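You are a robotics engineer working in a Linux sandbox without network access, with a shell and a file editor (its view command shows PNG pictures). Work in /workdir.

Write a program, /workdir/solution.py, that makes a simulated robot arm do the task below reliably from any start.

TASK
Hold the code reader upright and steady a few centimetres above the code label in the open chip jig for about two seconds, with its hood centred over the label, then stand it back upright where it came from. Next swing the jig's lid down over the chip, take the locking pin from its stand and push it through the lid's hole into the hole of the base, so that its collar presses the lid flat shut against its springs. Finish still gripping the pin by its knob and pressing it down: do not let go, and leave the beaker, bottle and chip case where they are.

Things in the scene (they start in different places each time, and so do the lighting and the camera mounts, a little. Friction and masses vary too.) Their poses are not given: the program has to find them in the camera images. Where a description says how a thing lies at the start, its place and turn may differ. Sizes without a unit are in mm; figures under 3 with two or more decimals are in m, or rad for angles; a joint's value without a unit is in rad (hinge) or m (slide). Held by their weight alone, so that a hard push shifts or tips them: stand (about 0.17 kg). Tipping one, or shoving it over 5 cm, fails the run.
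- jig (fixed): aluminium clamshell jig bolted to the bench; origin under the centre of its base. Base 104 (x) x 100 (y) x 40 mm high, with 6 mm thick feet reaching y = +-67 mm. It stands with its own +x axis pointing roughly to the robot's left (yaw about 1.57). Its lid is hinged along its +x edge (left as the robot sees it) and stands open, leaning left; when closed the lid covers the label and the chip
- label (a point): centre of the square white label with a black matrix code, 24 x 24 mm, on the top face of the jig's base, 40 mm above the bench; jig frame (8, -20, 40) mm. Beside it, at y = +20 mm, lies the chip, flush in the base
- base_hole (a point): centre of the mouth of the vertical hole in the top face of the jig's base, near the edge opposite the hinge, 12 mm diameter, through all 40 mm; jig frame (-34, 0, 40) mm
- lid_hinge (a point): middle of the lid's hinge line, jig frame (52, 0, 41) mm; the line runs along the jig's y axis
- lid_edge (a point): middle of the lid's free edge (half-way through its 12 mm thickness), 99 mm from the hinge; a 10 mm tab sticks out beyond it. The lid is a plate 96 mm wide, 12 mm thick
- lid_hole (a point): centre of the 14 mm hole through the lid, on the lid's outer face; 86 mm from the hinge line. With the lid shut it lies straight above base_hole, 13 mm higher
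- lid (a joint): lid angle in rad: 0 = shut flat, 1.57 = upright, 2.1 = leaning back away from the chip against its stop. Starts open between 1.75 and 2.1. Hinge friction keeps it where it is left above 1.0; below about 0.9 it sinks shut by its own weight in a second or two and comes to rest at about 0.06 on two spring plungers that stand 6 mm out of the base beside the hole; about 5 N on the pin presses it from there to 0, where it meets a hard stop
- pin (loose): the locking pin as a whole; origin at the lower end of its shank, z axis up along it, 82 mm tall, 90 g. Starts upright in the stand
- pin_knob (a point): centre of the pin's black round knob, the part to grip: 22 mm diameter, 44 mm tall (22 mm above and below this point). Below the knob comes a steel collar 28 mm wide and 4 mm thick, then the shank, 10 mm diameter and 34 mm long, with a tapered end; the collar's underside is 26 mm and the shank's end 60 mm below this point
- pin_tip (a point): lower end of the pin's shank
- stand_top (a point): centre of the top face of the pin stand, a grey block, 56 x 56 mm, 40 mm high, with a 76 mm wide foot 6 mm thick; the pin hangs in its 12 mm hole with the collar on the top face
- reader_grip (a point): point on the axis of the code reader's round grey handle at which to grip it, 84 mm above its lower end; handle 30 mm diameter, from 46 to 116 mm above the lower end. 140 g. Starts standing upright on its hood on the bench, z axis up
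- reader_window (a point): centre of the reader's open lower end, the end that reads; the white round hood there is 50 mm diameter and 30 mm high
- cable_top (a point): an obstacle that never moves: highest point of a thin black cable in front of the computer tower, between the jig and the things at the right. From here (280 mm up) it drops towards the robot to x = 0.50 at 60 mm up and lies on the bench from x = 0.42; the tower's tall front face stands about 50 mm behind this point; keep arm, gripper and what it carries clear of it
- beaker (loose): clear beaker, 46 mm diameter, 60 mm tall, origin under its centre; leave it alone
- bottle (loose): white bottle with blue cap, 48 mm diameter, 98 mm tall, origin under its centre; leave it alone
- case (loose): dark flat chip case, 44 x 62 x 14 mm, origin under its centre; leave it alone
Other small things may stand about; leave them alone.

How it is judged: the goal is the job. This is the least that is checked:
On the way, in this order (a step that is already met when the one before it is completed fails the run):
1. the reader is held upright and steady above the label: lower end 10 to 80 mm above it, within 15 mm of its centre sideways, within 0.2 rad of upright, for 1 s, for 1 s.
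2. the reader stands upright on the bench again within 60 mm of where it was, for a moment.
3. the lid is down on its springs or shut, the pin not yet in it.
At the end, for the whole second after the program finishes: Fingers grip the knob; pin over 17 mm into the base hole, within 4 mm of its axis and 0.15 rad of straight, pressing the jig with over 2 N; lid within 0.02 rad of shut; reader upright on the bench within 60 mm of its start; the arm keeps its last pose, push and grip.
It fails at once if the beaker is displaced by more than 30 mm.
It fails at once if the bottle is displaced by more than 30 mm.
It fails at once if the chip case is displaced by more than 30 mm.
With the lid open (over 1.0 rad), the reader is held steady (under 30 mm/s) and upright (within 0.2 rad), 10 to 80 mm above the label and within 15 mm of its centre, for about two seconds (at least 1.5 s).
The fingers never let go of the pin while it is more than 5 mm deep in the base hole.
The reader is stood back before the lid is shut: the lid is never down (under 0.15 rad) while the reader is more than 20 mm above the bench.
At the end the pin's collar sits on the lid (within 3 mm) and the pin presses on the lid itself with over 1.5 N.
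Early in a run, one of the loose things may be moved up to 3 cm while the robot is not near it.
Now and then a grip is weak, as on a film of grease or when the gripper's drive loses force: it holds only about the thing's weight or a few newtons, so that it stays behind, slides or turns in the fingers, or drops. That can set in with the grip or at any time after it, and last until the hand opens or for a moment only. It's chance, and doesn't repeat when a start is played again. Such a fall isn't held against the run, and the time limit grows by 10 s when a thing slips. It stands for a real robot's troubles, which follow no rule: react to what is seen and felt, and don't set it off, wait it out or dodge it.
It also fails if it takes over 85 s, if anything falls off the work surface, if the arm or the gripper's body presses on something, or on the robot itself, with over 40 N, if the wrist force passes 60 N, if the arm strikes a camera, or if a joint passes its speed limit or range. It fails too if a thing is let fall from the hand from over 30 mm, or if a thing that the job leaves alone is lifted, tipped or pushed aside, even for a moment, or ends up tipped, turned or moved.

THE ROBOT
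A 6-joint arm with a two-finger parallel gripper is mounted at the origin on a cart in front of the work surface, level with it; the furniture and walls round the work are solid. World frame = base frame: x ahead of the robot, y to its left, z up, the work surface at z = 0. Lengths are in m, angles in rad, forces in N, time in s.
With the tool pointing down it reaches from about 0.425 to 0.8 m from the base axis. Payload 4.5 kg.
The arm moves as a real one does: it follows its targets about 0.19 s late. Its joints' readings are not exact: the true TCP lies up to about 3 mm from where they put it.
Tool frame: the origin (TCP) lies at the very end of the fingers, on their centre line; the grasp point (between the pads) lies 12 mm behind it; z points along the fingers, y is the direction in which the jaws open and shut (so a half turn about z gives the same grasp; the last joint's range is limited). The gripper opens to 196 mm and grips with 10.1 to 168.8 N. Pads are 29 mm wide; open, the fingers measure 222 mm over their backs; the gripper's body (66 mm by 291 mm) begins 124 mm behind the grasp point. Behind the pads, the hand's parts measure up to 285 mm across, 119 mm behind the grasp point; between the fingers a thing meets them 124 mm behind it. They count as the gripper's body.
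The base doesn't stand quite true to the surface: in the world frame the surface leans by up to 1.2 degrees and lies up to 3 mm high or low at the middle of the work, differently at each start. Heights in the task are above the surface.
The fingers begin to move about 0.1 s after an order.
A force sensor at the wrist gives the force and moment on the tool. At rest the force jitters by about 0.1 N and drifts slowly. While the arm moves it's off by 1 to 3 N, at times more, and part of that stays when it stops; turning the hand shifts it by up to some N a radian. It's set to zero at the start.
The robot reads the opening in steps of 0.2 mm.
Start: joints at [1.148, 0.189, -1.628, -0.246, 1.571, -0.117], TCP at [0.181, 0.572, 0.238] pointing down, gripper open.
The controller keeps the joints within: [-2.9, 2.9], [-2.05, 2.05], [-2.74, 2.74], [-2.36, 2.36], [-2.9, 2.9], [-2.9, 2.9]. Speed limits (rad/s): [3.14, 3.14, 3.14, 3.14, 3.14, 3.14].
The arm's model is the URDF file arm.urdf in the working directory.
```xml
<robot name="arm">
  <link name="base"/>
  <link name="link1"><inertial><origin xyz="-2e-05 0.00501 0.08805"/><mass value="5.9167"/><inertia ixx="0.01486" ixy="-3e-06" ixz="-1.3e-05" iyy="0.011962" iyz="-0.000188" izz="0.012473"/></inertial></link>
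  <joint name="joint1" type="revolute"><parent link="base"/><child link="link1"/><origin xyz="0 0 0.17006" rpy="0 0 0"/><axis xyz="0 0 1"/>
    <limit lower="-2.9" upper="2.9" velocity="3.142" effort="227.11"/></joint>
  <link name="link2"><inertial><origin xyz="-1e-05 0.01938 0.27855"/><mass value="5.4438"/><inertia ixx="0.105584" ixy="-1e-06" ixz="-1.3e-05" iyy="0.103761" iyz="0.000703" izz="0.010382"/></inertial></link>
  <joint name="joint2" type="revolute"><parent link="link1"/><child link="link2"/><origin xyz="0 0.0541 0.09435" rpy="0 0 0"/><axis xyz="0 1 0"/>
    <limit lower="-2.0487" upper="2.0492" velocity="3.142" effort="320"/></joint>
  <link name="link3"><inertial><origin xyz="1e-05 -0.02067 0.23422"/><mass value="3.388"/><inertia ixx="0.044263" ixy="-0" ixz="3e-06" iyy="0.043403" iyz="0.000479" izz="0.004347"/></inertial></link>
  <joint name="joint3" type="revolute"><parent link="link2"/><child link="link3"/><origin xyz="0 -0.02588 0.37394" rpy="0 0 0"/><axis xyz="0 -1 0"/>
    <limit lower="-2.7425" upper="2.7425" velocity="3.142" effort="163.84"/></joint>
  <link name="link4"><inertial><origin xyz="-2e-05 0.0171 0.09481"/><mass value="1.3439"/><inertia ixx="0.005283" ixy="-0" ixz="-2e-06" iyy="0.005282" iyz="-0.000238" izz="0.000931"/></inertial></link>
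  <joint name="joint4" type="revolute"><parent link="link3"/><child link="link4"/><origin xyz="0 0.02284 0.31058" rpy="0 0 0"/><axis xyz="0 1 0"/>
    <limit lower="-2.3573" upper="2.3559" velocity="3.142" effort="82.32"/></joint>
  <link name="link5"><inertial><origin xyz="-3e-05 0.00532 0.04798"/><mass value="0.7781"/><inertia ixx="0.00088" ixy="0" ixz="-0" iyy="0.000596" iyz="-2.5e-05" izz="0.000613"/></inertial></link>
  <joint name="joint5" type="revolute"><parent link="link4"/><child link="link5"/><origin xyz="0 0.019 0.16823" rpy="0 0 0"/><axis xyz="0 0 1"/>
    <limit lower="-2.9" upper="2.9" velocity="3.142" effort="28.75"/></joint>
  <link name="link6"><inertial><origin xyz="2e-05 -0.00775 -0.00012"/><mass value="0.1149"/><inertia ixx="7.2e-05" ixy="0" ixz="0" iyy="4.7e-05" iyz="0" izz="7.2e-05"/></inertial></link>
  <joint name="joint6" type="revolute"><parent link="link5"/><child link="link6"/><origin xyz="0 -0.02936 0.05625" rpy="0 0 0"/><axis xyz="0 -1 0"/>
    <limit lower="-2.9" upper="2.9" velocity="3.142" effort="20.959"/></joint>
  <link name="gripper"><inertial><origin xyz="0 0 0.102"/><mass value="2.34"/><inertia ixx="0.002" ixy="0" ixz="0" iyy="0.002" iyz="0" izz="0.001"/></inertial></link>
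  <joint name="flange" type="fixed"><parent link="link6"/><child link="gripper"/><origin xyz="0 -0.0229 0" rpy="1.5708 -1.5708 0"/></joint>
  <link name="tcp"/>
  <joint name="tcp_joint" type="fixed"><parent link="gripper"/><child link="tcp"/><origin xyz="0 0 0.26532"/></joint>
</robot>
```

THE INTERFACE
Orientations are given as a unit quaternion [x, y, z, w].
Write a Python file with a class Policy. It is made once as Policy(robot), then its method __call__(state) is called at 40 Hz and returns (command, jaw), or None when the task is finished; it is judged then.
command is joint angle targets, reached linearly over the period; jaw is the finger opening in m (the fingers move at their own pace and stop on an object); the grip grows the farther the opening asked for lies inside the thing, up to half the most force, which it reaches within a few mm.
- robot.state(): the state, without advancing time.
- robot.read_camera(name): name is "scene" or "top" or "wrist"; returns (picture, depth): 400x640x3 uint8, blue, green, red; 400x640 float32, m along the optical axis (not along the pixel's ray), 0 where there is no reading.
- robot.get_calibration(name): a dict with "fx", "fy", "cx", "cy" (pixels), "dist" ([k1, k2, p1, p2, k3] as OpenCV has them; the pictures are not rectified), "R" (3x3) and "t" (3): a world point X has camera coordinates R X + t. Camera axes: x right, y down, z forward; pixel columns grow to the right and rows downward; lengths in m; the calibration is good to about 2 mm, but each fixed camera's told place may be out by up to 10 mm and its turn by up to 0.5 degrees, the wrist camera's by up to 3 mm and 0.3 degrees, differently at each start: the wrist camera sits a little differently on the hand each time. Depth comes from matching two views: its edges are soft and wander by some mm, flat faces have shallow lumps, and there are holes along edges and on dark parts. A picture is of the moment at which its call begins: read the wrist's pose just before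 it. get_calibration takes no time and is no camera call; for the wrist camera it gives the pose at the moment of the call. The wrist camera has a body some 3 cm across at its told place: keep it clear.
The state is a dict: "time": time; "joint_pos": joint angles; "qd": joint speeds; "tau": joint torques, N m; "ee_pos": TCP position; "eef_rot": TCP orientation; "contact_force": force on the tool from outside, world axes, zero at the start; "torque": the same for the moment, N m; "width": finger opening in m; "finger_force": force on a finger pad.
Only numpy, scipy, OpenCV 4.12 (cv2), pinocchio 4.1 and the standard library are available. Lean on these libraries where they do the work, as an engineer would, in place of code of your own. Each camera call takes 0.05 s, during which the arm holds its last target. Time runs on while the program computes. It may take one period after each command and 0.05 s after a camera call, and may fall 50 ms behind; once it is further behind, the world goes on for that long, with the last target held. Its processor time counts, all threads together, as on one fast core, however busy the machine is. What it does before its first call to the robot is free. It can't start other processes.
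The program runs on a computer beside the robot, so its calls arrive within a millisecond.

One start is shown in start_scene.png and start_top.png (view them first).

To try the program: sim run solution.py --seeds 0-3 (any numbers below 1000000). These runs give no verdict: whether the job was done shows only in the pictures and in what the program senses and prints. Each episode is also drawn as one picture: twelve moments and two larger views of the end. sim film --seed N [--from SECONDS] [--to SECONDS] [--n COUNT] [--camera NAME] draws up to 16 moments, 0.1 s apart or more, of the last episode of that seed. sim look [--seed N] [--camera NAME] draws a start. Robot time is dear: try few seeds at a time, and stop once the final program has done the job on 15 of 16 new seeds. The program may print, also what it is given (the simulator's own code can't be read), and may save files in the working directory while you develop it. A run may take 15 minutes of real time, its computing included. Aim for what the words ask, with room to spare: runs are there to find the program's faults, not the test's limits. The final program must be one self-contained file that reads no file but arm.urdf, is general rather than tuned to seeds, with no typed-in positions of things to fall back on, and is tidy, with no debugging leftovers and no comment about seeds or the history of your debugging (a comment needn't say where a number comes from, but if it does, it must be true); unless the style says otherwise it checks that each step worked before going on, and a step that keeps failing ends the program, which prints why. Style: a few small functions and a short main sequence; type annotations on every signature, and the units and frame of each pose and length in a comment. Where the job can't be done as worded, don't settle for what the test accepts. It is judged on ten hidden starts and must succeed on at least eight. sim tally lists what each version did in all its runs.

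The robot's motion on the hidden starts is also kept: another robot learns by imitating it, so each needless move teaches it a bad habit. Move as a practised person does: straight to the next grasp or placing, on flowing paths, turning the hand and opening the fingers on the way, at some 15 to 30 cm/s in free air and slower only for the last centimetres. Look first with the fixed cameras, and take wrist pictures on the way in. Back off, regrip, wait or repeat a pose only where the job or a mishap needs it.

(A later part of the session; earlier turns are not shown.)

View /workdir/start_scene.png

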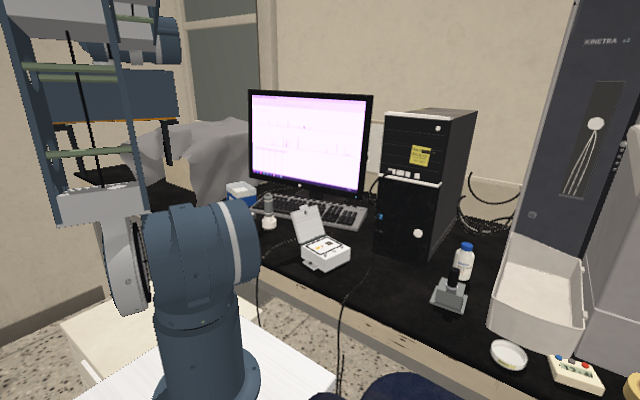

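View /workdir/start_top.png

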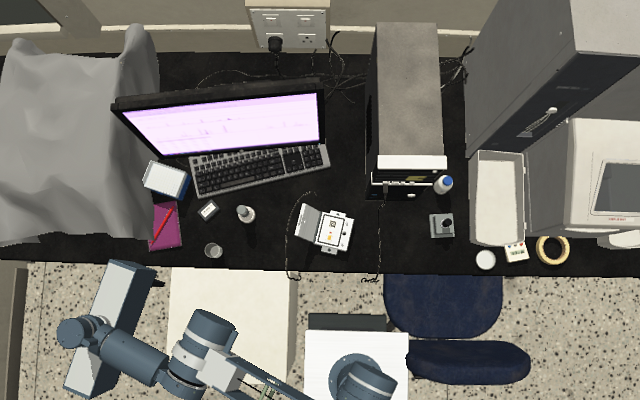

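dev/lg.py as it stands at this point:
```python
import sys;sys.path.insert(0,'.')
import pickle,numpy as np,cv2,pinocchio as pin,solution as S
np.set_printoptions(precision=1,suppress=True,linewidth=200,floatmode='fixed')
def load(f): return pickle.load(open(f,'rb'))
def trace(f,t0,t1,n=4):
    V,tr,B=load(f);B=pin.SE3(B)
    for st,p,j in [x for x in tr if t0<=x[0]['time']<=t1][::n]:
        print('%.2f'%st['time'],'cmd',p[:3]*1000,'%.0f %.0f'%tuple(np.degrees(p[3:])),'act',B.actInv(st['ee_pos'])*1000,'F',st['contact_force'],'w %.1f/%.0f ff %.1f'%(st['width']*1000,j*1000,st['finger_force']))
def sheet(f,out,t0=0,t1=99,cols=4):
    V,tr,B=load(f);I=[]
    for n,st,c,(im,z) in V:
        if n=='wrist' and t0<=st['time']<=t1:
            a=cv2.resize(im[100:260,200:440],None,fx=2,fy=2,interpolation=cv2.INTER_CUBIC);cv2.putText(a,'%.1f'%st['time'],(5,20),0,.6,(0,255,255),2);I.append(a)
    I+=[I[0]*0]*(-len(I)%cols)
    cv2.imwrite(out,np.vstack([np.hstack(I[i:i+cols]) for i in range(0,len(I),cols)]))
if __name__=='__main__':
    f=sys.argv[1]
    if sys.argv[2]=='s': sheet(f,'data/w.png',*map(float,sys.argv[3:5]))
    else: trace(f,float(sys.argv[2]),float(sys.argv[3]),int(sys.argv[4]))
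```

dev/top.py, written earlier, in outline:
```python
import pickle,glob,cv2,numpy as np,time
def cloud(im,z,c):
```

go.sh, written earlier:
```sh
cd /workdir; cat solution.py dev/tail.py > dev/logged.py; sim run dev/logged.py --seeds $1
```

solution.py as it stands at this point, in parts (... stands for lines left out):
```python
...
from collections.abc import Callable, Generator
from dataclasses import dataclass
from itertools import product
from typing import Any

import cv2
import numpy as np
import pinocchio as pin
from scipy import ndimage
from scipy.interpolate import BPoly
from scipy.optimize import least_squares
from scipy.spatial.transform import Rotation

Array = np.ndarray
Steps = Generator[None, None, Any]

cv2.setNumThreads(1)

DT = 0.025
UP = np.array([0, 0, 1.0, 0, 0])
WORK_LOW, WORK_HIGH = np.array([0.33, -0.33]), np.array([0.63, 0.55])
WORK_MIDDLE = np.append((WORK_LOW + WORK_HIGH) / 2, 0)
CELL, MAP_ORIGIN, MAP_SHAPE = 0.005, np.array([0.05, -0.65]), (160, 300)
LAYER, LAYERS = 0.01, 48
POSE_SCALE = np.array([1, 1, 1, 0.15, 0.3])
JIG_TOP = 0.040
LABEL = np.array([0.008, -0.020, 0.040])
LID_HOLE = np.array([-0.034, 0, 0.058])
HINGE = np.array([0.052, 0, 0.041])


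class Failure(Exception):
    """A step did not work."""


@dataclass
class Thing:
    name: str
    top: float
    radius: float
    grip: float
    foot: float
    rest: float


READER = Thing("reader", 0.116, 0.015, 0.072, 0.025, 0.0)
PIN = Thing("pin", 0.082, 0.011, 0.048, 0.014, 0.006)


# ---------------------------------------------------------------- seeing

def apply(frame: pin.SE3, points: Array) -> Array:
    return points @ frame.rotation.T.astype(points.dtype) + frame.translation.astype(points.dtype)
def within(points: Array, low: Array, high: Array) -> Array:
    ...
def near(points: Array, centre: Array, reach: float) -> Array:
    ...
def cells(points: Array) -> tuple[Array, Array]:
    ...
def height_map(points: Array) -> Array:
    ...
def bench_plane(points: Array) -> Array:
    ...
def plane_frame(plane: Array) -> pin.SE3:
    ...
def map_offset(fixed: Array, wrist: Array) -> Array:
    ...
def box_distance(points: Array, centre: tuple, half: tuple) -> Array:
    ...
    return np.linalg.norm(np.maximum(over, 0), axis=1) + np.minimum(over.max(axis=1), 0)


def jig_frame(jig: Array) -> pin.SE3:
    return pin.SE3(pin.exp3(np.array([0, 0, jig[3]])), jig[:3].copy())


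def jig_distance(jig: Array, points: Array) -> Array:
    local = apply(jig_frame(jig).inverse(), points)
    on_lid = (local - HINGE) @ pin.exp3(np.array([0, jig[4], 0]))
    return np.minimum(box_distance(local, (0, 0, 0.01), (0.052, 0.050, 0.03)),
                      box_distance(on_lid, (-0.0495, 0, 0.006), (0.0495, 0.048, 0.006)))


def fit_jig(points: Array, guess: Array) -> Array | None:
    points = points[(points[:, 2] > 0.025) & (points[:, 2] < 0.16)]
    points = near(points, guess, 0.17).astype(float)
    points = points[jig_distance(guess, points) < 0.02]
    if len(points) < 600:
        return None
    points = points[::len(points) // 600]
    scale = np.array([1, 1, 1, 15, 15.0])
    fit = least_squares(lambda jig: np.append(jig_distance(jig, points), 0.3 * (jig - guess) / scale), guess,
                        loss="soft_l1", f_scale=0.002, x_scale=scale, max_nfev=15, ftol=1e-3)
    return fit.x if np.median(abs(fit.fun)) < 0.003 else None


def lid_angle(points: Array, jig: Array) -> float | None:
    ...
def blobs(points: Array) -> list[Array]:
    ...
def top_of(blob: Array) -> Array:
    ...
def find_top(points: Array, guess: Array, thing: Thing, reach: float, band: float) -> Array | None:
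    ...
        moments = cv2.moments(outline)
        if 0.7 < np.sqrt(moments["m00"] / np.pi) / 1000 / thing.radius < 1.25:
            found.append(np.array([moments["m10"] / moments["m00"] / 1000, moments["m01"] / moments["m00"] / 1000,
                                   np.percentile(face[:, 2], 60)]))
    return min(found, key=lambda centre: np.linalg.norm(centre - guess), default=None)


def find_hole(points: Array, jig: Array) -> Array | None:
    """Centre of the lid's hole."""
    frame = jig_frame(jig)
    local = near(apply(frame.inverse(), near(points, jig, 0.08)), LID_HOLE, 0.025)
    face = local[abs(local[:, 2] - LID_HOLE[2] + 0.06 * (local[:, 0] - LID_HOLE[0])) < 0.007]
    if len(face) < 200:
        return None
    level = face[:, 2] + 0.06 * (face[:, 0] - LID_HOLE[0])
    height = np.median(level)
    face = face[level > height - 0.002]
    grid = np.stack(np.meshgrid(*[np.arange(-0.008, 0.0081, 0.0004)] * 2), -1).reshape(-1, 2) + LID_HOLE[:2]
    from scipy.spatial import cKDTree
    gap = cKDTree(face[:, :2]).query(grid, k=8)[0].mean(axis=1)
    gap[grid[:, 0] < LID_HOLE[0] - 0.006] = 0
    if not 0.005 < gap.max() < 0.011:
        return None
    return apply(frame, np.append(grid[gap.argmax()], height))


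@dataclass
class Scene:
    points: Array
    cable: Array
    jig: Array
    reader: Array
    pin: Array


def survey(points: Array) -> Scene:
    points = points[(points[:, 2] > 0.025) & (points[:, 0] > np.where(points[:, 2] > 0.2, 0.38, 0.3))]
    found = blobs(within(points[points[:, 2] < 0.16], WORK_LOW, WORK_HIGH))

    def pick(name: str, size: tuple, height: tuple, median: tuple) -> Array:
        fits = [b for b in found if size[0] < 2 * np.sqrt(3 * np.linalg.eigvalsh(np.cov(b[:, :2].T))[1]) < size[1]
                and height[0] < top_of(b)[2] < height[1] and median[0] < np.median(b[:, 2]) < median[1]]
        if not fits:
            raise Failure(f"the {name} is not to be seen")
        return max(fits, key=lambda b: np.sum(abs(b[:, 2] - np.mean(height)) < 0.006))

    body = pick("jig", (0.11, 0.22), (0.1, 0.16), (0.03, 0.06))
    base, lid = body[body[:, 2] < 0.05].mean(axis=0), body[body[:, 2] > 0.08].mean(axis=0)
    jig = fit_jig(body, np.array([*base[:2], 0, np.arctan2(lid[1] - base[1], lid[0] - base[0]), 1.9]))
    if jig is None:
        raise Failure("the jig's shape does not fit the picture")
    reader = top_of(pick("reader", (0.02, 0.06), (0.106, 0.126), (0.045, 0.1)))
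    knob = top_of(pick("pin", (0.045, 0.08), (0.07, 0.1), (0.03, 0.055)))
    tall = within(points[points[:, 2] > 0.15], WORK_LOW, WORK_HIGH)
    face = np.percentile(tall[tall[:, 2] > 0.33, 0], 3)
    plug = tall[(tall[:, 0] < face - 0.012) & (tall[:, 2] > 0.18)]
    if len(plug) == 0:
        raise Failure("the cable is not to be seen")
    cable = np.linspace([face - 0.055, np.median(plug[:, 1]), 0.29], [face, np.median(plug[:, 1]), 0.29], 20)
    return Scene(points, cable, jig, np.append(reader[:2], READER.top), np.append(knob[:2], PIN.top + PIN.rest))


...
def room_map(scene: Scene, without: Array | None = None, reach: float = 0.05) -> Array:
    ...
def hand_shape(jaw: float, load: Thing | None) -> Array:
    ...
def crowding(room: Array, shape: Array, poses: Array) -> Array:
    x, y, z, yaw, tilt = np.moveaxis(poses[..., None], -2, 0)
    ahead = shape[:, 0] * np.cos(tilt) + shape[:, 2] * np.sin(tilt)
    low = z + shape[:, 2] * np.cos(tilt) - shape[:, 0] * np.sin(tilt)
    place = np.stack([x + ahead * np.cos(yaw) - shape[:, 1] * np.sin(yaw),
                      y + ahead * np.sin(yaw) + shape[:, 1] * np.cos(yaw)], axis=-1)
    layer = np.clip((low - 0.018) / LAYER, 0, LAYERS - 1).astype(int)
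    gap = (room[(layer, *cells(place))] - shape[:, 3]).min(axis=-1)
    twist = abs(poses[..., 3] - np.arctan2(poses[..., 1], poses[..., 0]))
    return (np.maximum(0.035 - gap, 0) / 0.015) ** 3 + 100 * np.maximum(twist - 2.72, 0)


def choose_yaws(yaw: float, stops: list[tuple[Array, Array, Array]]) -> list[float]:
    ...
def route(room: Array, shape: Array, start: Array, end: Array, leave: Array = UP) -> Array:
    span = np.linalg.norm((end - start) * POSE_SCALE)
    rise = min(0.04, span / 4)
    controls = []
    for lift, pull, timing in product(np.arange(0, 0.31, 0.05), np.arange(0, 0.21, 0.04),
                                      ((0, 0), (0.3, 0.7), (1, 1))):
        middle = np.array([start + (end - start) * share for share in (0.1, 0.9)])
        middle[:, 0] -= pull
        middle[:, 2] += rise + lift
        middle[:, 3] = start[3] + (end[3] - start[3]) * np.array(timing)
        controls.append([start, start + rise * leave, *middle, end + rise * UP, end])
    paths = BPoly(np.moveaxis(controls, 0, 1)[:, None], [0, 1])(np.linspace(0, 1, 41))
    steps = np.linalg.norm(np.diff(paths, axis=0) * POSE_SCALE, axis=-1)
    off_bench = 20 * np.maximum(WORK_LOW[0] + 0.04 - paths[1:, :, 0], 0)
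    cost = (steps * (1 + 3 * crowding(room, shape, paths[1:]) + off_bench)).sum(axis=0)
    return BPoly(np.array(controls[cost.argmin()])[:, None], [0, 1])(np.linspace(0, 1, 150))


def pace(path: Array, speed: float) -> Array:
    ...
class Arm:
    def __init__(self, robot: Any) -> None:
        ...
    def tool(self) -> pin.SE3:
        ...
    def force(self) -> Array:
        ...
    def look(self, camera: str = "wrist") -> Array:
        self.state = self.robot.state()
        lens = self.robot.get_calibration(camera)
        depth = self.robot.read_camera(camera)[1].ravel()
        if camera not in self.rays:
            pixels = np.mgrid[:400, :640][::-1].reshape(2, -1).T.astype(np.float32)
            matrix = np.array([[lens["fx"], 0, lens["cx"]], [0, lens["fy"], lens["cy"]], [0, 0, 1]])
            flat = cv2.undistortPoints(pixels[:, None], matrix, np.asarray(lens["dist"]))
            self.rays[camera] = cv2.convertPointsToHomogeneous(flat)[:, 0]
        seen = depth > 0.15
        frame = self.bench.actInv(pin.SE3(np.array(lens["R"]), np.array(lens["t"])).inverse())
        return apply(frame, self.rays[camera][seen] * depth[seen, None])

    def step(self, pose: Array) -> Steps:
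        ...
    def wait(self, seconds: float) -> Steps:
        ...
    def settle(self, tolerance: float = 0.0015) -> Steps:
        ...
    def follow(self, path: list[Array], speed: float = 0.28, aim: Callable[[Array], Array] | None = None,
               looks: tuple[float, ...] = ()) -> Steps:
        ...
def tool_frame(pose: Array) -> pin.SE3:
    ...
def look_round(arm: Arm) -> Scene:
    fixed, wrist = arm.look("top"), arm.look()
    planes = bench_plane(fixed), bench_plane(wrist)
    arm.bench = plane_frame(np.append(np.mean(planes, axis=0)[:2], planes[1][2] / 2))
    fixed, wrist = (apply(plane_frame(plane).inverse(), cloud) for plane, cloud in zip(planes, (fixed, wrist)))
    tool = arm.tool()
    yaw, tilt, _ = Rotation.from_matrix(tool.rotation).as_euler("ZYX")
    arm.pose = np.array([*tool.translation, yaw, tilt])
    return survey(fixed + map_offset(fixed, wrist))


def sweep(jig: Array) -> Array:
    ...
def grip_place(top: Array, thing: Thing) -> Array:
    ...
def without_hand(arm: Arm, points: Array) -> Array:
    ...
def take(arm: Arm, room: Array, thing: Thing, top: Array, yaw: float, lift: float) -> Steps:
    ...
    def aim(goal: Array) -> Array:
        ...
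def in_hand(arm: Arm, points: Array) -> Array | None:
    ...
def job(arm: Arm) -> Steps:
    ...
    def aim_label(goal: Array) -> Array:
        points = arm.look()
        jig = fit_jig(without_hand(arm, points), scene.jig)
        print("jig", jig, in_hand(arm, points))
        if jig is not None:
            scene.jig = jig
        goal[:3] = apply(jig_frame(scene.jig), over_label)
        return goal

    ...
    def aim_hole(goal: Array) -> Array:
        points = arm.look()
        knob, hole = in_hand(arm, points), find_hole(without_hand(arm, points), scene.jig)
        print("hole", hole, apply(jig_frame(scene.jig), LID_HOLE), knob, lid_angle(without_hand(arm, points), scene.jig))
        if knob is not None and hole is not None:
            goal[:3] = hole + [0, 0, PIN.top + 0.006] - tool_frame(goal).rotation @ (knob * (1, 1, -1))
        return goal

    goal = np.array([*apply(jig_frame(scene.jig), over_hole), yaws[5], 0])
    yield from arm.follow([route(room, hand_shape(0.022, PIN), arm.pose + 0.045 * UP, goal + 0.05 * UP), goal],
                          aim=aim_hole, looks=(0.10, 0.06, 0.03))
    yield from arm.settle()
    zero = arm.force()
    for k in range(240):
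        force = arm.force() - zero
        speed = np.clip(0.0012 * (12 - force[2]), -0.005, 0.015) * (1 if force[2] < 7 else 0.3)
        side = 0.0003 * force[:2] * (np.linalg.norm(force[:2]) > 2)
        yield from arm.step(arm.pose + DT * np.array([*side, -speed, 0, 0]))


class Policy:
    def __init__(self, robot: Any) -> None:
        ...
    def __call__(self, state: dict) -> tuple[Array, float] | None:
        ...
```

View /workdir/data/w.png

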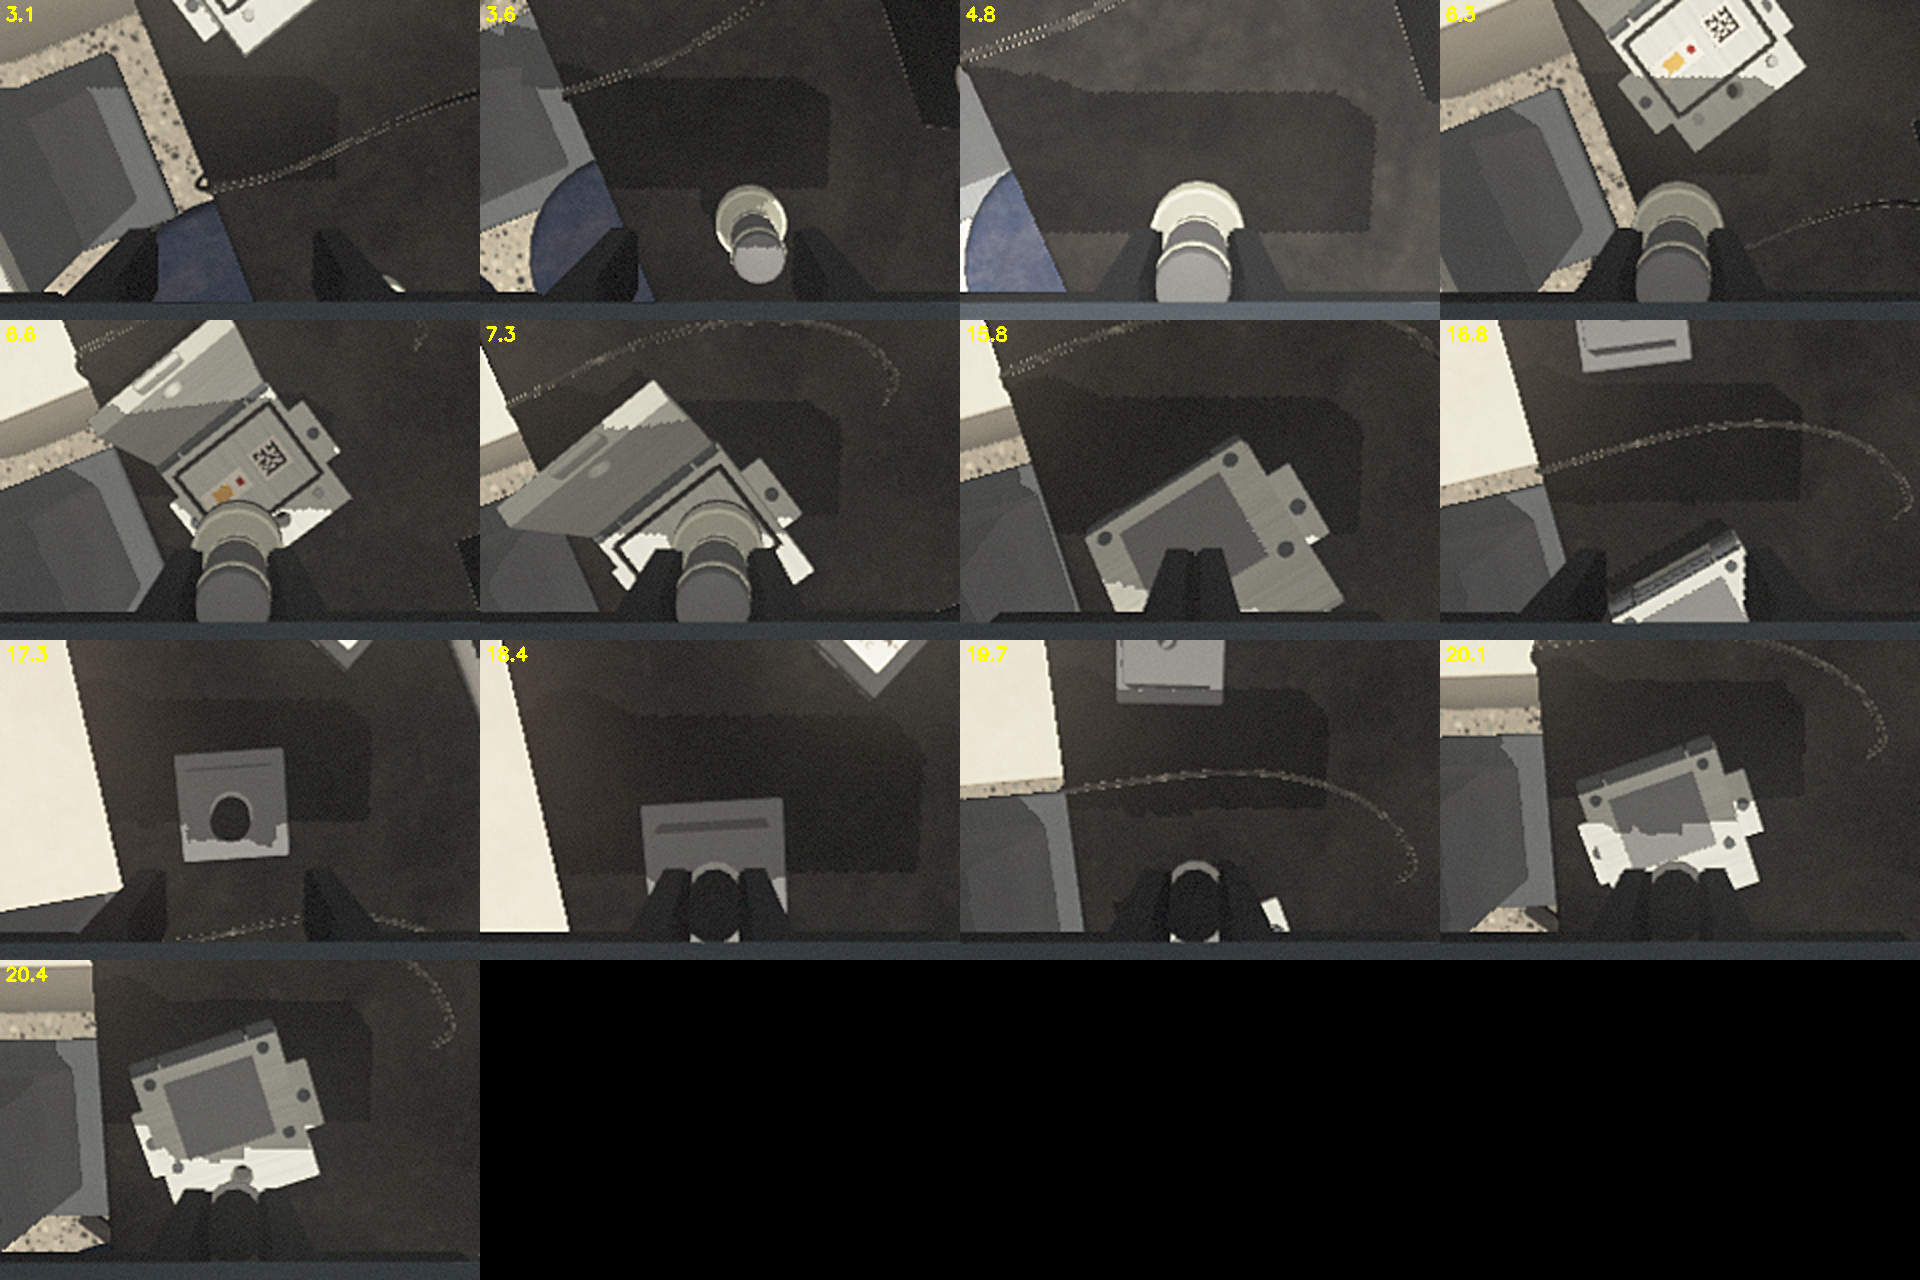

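```bash
cd /workdir; cat > dev/v4.py <<'E'
import sys;sys.path.insert(0,'dev')
from lg import *
from top import cloud
def ortho(l,B,cx,cy,z0,half=.04,res=.0002):
    n_,st,c,(im,z)=l;B=pin.SE3(B)
    n=int(2*half/res);g=(np.arange(n)-n/2+.5)*res
    X=S.apply(B,np.stack([*np.meshgrid(cx-g,cy-g,indexing='ij'),np.full((n,n),z0)],-1).reshape(-1,3))
    K=np.array([[c['fx'],0,c['cx']],[0,c['fy'],c['cy']],[0,0,1]])
    uv=cv2.projectPoints(X,cv2.Rodrigues(c['R'])[0],c['t'],K,c['dist'])[0].reshape(n,n,2).astype('f4')
    P,_=cloud(im,np.maximum(z,1e-3),c);H=S.apply(B.inverse(),P)[:,2].reshape(400,640).astype('f4');H[z==0]=-1
    H=cv2.remap(H,uv,None,cv2.INTER_NEAREST);D=cv2.applyColorMap(np.clip((H-z0+.02)/.03*255,0,255).astype('u1'),cv2.COLORMAP_TURBO);D[H==-1]=255
    return np.vstack([cv2.remap(im,uv,None,cv2.INTER_CUBIC),D])
if __name__=='__main__':
  o=[]
  for f,c in(('data/run_5521744959.pkl',(.4315,.0538)),('data/run_5528381981.pkl',(.4824,.0198))):
    V,tr,B=load(f)
    for v in V[-2:]:o.append(ortho(v,B,*c,.057))
  cv2.imwrite('data/w.png',np.hstack(o))
E
python3 dev/v4.py
```

View /workdir/data/w.png

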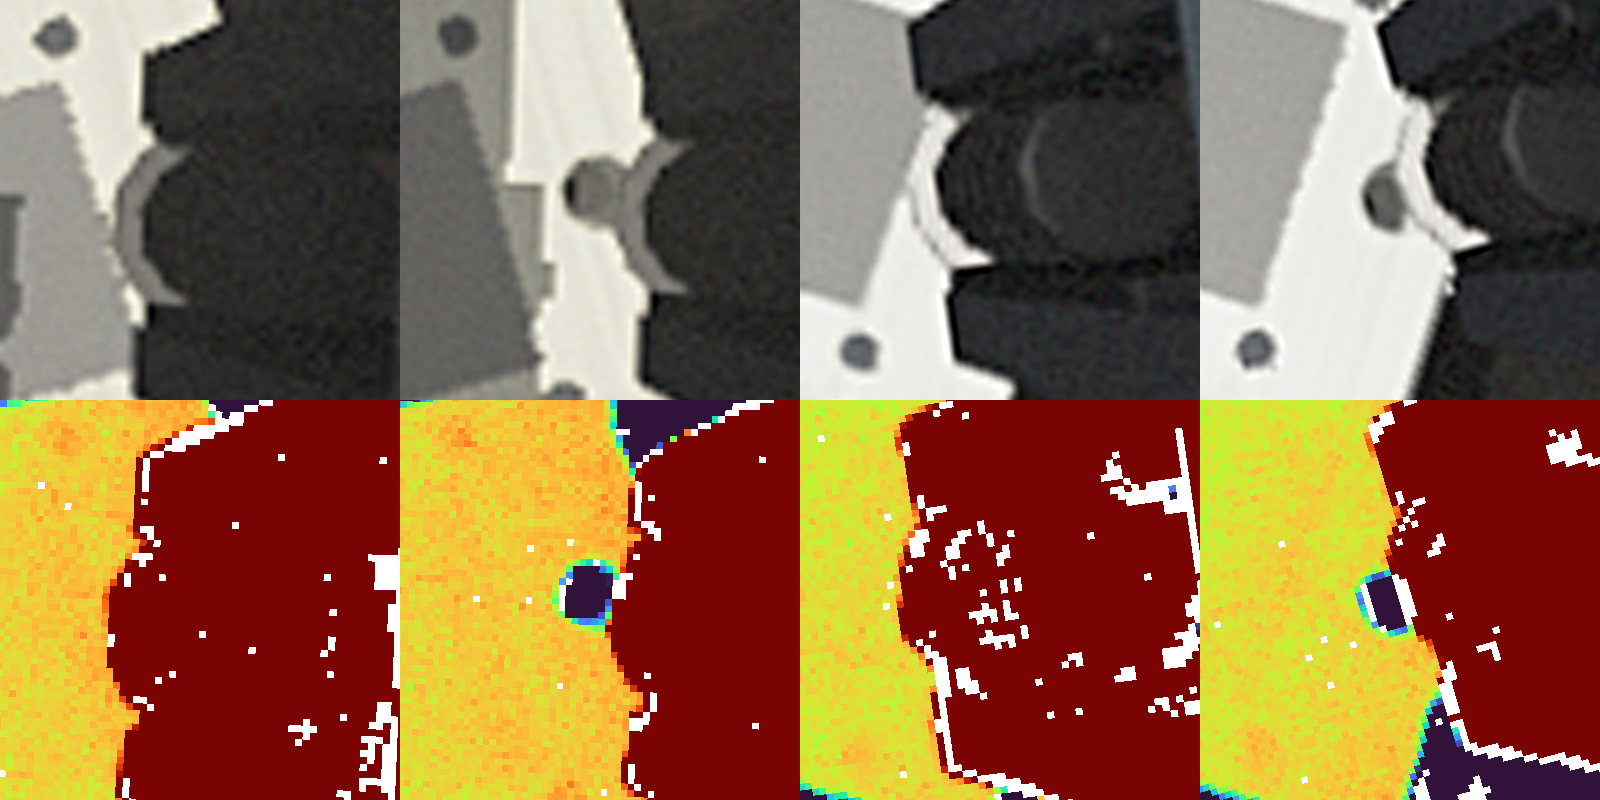

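```bash
cd /workdir; python3 - <<'E'
import re
s=open('solution.py').read()
a=s.index("def find_hole");b=s.index("@dataclass\nclass Scene")
s=s[:a]+'''def find_hole(points: Array, eye: Array, jig: Array) -> Array | None:
    """Centre of the lid's hole."""
    frame = jig_frame(jig) * pin.SE3(pin.exp3(np.array([0, 0.06, 0])), LID_HOLE)
    local, eye = apply(frame.inverse(), near(points, jig, 0.1)), frame.actInv(eye)
    face = near(local[abs(local[:, 2]) < 0.007], np.array([0.015, 0]), 0.025)
    if len(face) < 200:
        return None
    level = np.median(face[:, 2])
    local = local[local[:, 2] < level + 0.004]
    crossing = near(np.c_[eye[:2] + (local - eye)[:, :2] * ((level - eye[2]) / (local[:, 2:] - eye[2])),
                          np.clip((level - local[:, 2]) / 0.003 - 1, -1, 1)], np.zeros(2), 0.021)
    grid = np.mgrid[-0.01:0.0101:0.0005, -0.01:0.0101:0.0005].reshape(2, -1).T
    radius = cdist(grid, crossing[:, :2])
    inside = np.clip((0.0068 - radius) / 0.0015, -1, 1) * (radius < 0.011)
    score = (inside * (crossing[:, 2] + 0.0) - 0 * inside).clip(-1, 1)
    score = (np.maximum(inside, 0) @ crossing[:, 2]) + np.minimum(inside, 0) @ np.maximum(crossing[:, 2], 0)
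    best = score.argmax()
    within_hole, round_hole = crossing[radius[best] < 0.006, 2], crossing[(radius[best] > 0.008) & (radius[best] < 0.011), 2]
    if len(within_hole) < 25 or within_hole.mean() < 0.7 or len(round_hole) < 40 or round_hole.mean() > -0.5:
        return None
    return frame.act(np.append(np.average(grid, axis=0, weights=np.exp((score - score[best]) / 1.5)), level))


'''+s[b:]
s=s.replace("    score = (inside * (crossing[:, 2] + 0.0) - 0 * inside).clip(-1, 1)\n","")
s=s.replace("from scipy.spatial.transform","from scipy.spatial.distance import cdist\nfrom scipy.spatial.transform")
s=s.replace("def jig_distance(jig: Array, points: Array)","def jig_distance(jig: Array, points: Array, eye: Array)")
s=s.replace('''    on_lid = (local - HINGE) @ pin.exp3(np.array([0, jig[4], 0]))
    return np.minimum(box_distance(local, (0, 0, 0.01), (0.052, 0.050, 0.03)),
                      box_distance(on_lid, (-0.0495, 0, 0.006), (0.0495, 0.048, 0.006)))
''','''    swing = pin.exp3(np.array([0, jig[4], 0]))
    from_inside = ((jig_frame(jig).actInv(eye) - HINGE) @ swing)[2] < 0.006
    base = box_distance(local, (0, 0, 0.01), (0.052, 0.050, 0.03))
    lid = box_distance((local - HINGE) @ swing, (-0.0495, 0, 0.02 if from_inside else -0.008), (0.0495, 0.048, 0.02))
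    return np.where(abs(base) < abs(lid), base, lid)
''')
s=s.replace("def fit_jig(points: Array, guess","def fit_jig(points: Array, eye: Array, guess")
s=s.replace("jig_distance(guess, points) < 0.02","abs(jig_distance(guess, points, eye)) < 0.02").replace("jig_distance(jig, points), 0.3","jig_distance(jig, points, eye), 0.3")
s=s.replace("def survey(points: Array)","def survey(points: Array, eye: Array)").replace("fit_jig(body, np","fit_jig(body, eye, np")
s=s.replace("        return apply(frame, self.rays","        self.eye = frame.translation.copy()\n        return apply(frame, self.rays")
s=s.replace("""    fixed, wrist = arm.look("top"), arm.look()
""","""    fixed, eye, wrist = arm.look("top"), arm.eye, arm.look()
""").replace("map_offset(fixed, wrist))","map_offset(fixed, wrist), eye)")
s=s.replace("fit_jig(without_hand(arm, points), scene","fit_jig(without_hand(arm, points), arm.eye, scene")
s=s.replace("find_hole(without_hand(arm, points), scene","find_hole(points, arm.eye, scene")
s=s.replace("np.arange(0, 0.21, 0.04)","np.arange(-0.12, 0.21, 0.04)")
s=s.replace("+ 100 * np.maximum(twist - 2.72, 0)","+ 100 * np.maximum(twist - 2.72, 0) + 30 * np.maximum(0.36 - np.hypot(poses[..., 0], poses[..., 1]), 0)")
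s=s.replace('0.082, 0.011, 0.048','0.082, 0.011, 0.044')
s=s.replace("""arm.pose + 0.045 * UP, goal + 0.05 * UP), goal],
                          aim=aim_hole, looks=(0.10, 0.06, 0.03))""","""arm.pose + 0.045 * UP, goal + 0.06 * UP - 0.012 * np.array([np.cos(goal[3]), np.sin(goal[3]), 0, 0, 0])), goal],
                          aim=aim_hole, looks=(0.05, 0.03))""")
a=s.index("    for k in range(240)");b=s.index("class Policy")
s=s[:a]+'''    start, steady = arm.pose.copy(), 0
    for k in range(240):
        force = arm.force() - zero
        speed = np.clip(0.0016 * (13 - force[2]), -0.005, 0.018) * (1 if force[2] < 8 else 0.3)
        side = 0.0004 * force[:2] * (np.linalg.norm(force[:2]) > 2)
        pose = arm.pose + DT * np.array([*side, -speed, 0, 0])
        if force[2] > 8:
            pose[2] = max(pose[2], arm.tool().translation[2] - 0.0016)
        yield from arm.step(pose)
        steady = steady + 1 if force[2] > 10 else 0
        if steady > 16:
            break
    print("end", (arm.tool().translation - start[:3]) * 1000, force)


'''+s[b:]
open('solution.py','w').write(s)
t=open('dev/tail.py').read()
t=t.replace("            _pk.dump","""            ff=np.array([(x[0]['time'],x[0]['finger_force'],x[0]['width'],x[2]) for x in s.tr]); shut=(ff[:,3]>0.003)&(ff[:,3]<0.02); shut&=np.roll(shut,20)
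            weak=ff[shut&(ff[:,1]<75)]
            if len(weak): print('WEAK',len(weak),weak[[0,len(weak)//2,-1]].tolist())
            _pk.dump""")
open('dev/tail.py','w').write(t)
E
bash dev/go.sh 3-8
```

```text
seed 3: ran (25.72 s, 0.15 s of it while the program computed)
  peaks (forces smoothed over 0.04 s; joint_speed as a share of its limit): {'wrist_N': 30.43, 'joint_speed': 0.33}
  printed:
    [ 0.4753  0.0985 -0.0007  1.6308  1.9935] [ 0.406  -0.1524  0.116 ] [0.5006 0.3759 0.088 ] [ 0.5061 -0.0554  0.29  ] 0.1
    yaws [57. 63. 57. 66. 74. 83.] 0.25
    top reader [ 0.406  -0.1524  0.116 ] None
    top reader [ 0.406  -0.1524  0.116 ] [ 0.4064 -0.1523  0.1131]
    hand [0.0049 0.     0.0435]
    jig [ 0.4723  0.1028 -0.0009  1.6023  1.9851] [ 0.0051 -0.0004  0.0435]
    jig [ 0.4716  0.1027 -0.001   1.5986  1.9794] [ 0.005  -0.      0.0433]
    jig [ 0.471   0.1032 -0.0007  1.6044  1.9811] [ 0.0051 -0.0005  0.0434]
    lid 0.6461952879019259
    top pin [0.5006 0.3759 0.088 ] [0.5002 0.3835 0.0872]
    top pin [0.5006 0.3759 0.088 ] [0.499  0.3846 0.0872]
    hand [ 0.0034 -0.0003  0.0375]
    hole [0.4724 0.0716 0.0566] [0.4722 0.0692 0.0573] [ 0.004  -0.0004  0.0376] 0.04952571270252981
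    hole [0.4728 0.0706 0.0566] [0.4722 0.0692 0.0573] [ 0.0042 -0.0004  0.0374] 0.04800887729650713
    end [  1.6794   2.4028 -46.056 ] [-2.0242  1.0736 18.9306]
    data/run_5656767736.pkl end 24.4
seed 4: ran (25.33 s, 0.13 s of it while the program computed)
  peaks (forces smoothed over 0.04 s; joint_speed as a share of its limit): {'wrist_N': 14.53, 'joint_speed': 0.29}
  printed:
    [ 0.4434  0.0397 -0.0016  1.2004  2.0994] [ 0.4248 -0.2174  0.116 ] [0.4377 0.3292 0.088 ] [ 0.5031 -0.0517  0.29  ] 0.1
    yaws [ 72.  95.  72.  92. 100. 112.] 0.2333
    top reader [ 0.4248 -0.2174  0.116 ] None
    top reader [ 0.4248 -0.2174  0.116 ] [ 0.431  -0.2177  0.1161]
    hand [ 0.0076 -0.0001  0.043 ]
    jig [0.4476 0.0397 0.0013 1.2559 2.1268] [ 0.0072 -0.0002  0.0431]
    jig [0.4479 0.0403 0.0011 1.2549 2.1123] [0.0074 0.     0.043 ]
    jig [0.4477 0.0408 0.0008 1.256  2.1123] [ 0.0073 -0.0001  0.043 ]
    lid 0.6245293179262497
    top pin [0.4377 0.3292 0.088 ] [0.4388 0.3274 0.0876]
    top pin [0.4377 0.3292 0.088 ] [0.4386 0.3289 0.0877]
    hand [ 0.0058 -0.0006  0.0373]
    hole [0.4355 0.0103 0.0587] [0.4372 0.0085 0.0588] [ 0.0062 -0.0003  0.0373] 0.056679222668211376
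    hole [0.4361 0.0105 0.0586] [0.4372 0.0085 0.0588] [ 0.0063 -0.0005  0.0373] 0.05583533757002296
    end [  1.4488  -0.3147 -12.301 ] [-2.7501  1.2988 15.2231]
    data/run_5657041693.pkl end 24.0
seed 5: ran (22.62 s, 0.15 s of it while the program computed)
  peaks (forces smoothed over 0.04 s; joint_speed as a share of its limit): {'wrist_N': 33.87, 'joint_speed': 0.31}
  printed:
    [0.482  0.0918 0.0004 1.3766 1.9273] [0.3825 0.3612 0.116 ] [ 0.4317 -0.2253  0.088 ] [ 0.4997 -0.0522  0.29  ] 0.1
    yaws [77. 77. 77. 77. 77. 86.] 0.25
    top reader [0.3825 0.3612 0.116 ] None
    top reader [0.3825 0.3612 0.116 ] [0.3852 0.369  0.1146]
    hand [0.0085 0.0001 0.0433]
    jig [ 0.4818  0.0931 -0.0005  1.3779  1.9397] [0.0084 0.0004 0.0431]
    jig [ 0.4836  0.0934 -0.0009  1.3864  1.9312] None
    jig [ 0.4834  0.0936 -0.0014  1.3874  1.9298] [0.0082 0.0004 0.0432]
    lid 0.6713782841681952
    top pin [ 0.4317 -0.2253  0.088 ] None
    top pin [ 0.4317 -0.2253  0.088 ] [ 0.4352 -0.2233  0.085 ]
    hand [0.008  0.0001 0.0373]
    hole [0.4776 0.062  0.0564] [0.4772 0.0602 0.0566] [0.0077 0.0002 0.0371] 0.05508082531003495
    hole [0.478  0.062  0.0564] [0.4772 0.0602 0.0566] [ 0.0075 -0.      0.0373] 0.054092328406017395
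    end [  1.5144  -0.1753 -12.1117] [-1.0697 -0.1162 12.8489]
    data/run_5654136678.pkl end 21.3
seed 6: ran (25.71 s, 0.13 s of it while the program computed)
  peaks (forces smoothed over 0.04 s; joint_speed as a share of its limit): {'wrist_N': 30.01, 'joint_speed': 0.28}
  printed:
    [ 0.4532  0.0409 -0.0012  1.4601  1.8292] [0.4667 0.4185 0.116 ] [ 0.4574 -0.2172  0.088 ] [ 0.5089 -0.0542  0.29  ] 0.1
    yaws [ 89.  89.  89.  89.  72. 109.] 0.2333
    top reader [0.4667 0.4185 0.116 ] None
    top reader [0.4667 0.4185 0.116 ] [0.4674 0.4289 0.1183]
    hand [0.0042 0.0002 0.0436]
    jig [0.4454 0.044  0.0025 1.4549 1.8474] [ 0.0042 -0.0003  0.0436]
    jig [0.4455 0.0449 0.0019 1.4612 1.843 ] [ 0.0042 -0.      0.0436]
    jig [0.4451 0.0455 0.0015 1.4549 1.8339] [ 0.0043 -0.0001  0.0436]
    lid 0.6728657278634353
    top pin [ 0.4574 -0.2172  0.088 ] None
    top pin [ 0.4574 -0.2172  0.088 ] [ 0.4522 -0.2142  0.0872]
    hand [0.0027 0.0001 0.0377]
    hole [0.4417 0.0133 0.0591] [0.4411 0.0118 0.0595] [0.0027 0.0002 0.0377] 0.05166241479083657
    hole [0.4414 0.0142 0.059 ] [0.4411 0.0118 0.0595] [0.0026 0.0002 0.0376] 0.05156180360987617
    end [  0.8941   0.0563 -45.4933] [ 0.2012  0.323  16.259 ]
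    data/run_5656736638.pkl end 24.4
seed 7: ran (26.19 s, 0.09 s of it while the program computed)
  peaks (forces smoothed over 0.04 s; joint_speed as a share of its limit): {'wrist_N': 29.6, 'joint_speed': 0.3}
  printed:
    [0.4345 0.0763 0.0003 1.3309 2.0497] [ 0.447  -0.2131  0.116 ] [0.4334 0.3315 0.088 ] [ 0.5065 -0.0558  0.29  ] 0.1
    yaws [72. 77. 72. 80. 86. 92.] 0.1917
    top reader [ 0.447  -0.2131  0.116 ] None
    top reader [ 0.447  -0.2131  0.116 ] [ 0.444  -0.2109  0.1144]
    hand [0.0047 0.0006 0.0433]
    jig [0.4317 0.0806 0.0003 1.3521 2.0273] [0.0047 0.0007 0.0433]
    jig [0.4305 0.0798 0.0003 1.3512 2.0375] [0.0047 0.0006 0.0434]
    jig [0.4293 0.0807 0.0003 1.3542 2.0373] [0.0048 0.0006 0.0433]
    lid 0.6643788561753617
    top pin [0.4334 0.3315 0.088 ] [0.4354 0.3381 0.0874]
    top pin [0.4334 0.3315 0.088 ] [0.4348 0.3383 0.0877]
    hand [0.0025 0.0002 0.0373]
    hole [0.4234 0.0489 0.0579] [0.4219 0.0475 0.0583] [0.0025 0.0003 0.0375] 0.0522932555579986
    hole [0.4241 0.0487 0.0579] [0.4219 0.0475 0.0583] [0.0025 0.0003 0.0375] 0.051351071842823295
    end [  1.4613   0.4687 -45.8803] [-1.5819  1.8395 18.9763]
    data/run_5680842730.pkl end 24.9
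seed 8: ran (24.03 s, 0.11 s of it while the program computed)
  peaks (forces smoothed over 0.04 s; joint_speed as a share of its limit): {'wrist_N': 24.64, 'joint_speed': 0.29}
  printed:
    [ 0.4353  0.0503 -0.0007  1.7694  1.969 ] [0.4306 0.3659 0.116 ] [ 0.4451 -0.2757  0.088 ] [ 0.502 -0.055  0.29 ] 0.1
    yaws [ 92.  92.  92.  92.  92. 106.] 0.2083
    top reader [0.4306 0.3659 0.116 ] None
    top reader [0.4306 0.3659 0.116 ] [0.4319 0.3758 0.1145]
    hand [0.004  0.0002 0.0438]
    jig [0.4338 0.055  0.0001 1.8051 1.9762] [0.0038 0.0003 0.0438]
    jig [ 0.4332  0.0531 -0.001   1.7507  1.9698] [0.004  0.0003 0.0438]
    jig [ 0.4325  0.0533 -0.001   1.7467  1.9664] [0.0041 0.0003 0.0438]
    lid 0.6440350073159058
    top pin [ 0.4451 -0.2757  0.088 ] None
    top pin [ 0.4451 -0.2757  0.088 ] [ 0.4454 -0.2744  0.0851]
    hand [0.0021 0.0003 0.0378]
    hole [0.4389 0.0207 0.0565] [0.4385 0.0199 0.057 ] [0.0024 0.0001 0.0377] 0.05030952186617263
    hole [0.4396 0.0209 0.0565] [0.4385 0.0199 0.057 ] [0.0021 0.0001 0.0377] 0.04946078546076049
    end [  1.2718   0.1078 -45.5243] [-2.0288  2.9265 19.1847]
    data/run_5684527449.pkl end 22.7
seed 3 drawn, picture: /workdir/pics/film_37_3.png
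seed 4 drawn, picture: /workdir/pics/film_37_4.png
seed 5 drawn, picture: /workdir/pics/film_37_5.png
seed 6 drawn, picture: /workdir/pics/film_37_6.png
seed 7 drawn, picture: /workdir/pics/film_37_7.png
seed 8 drawn, picture: /workdir/pics/film_37_8.png
6 run
```

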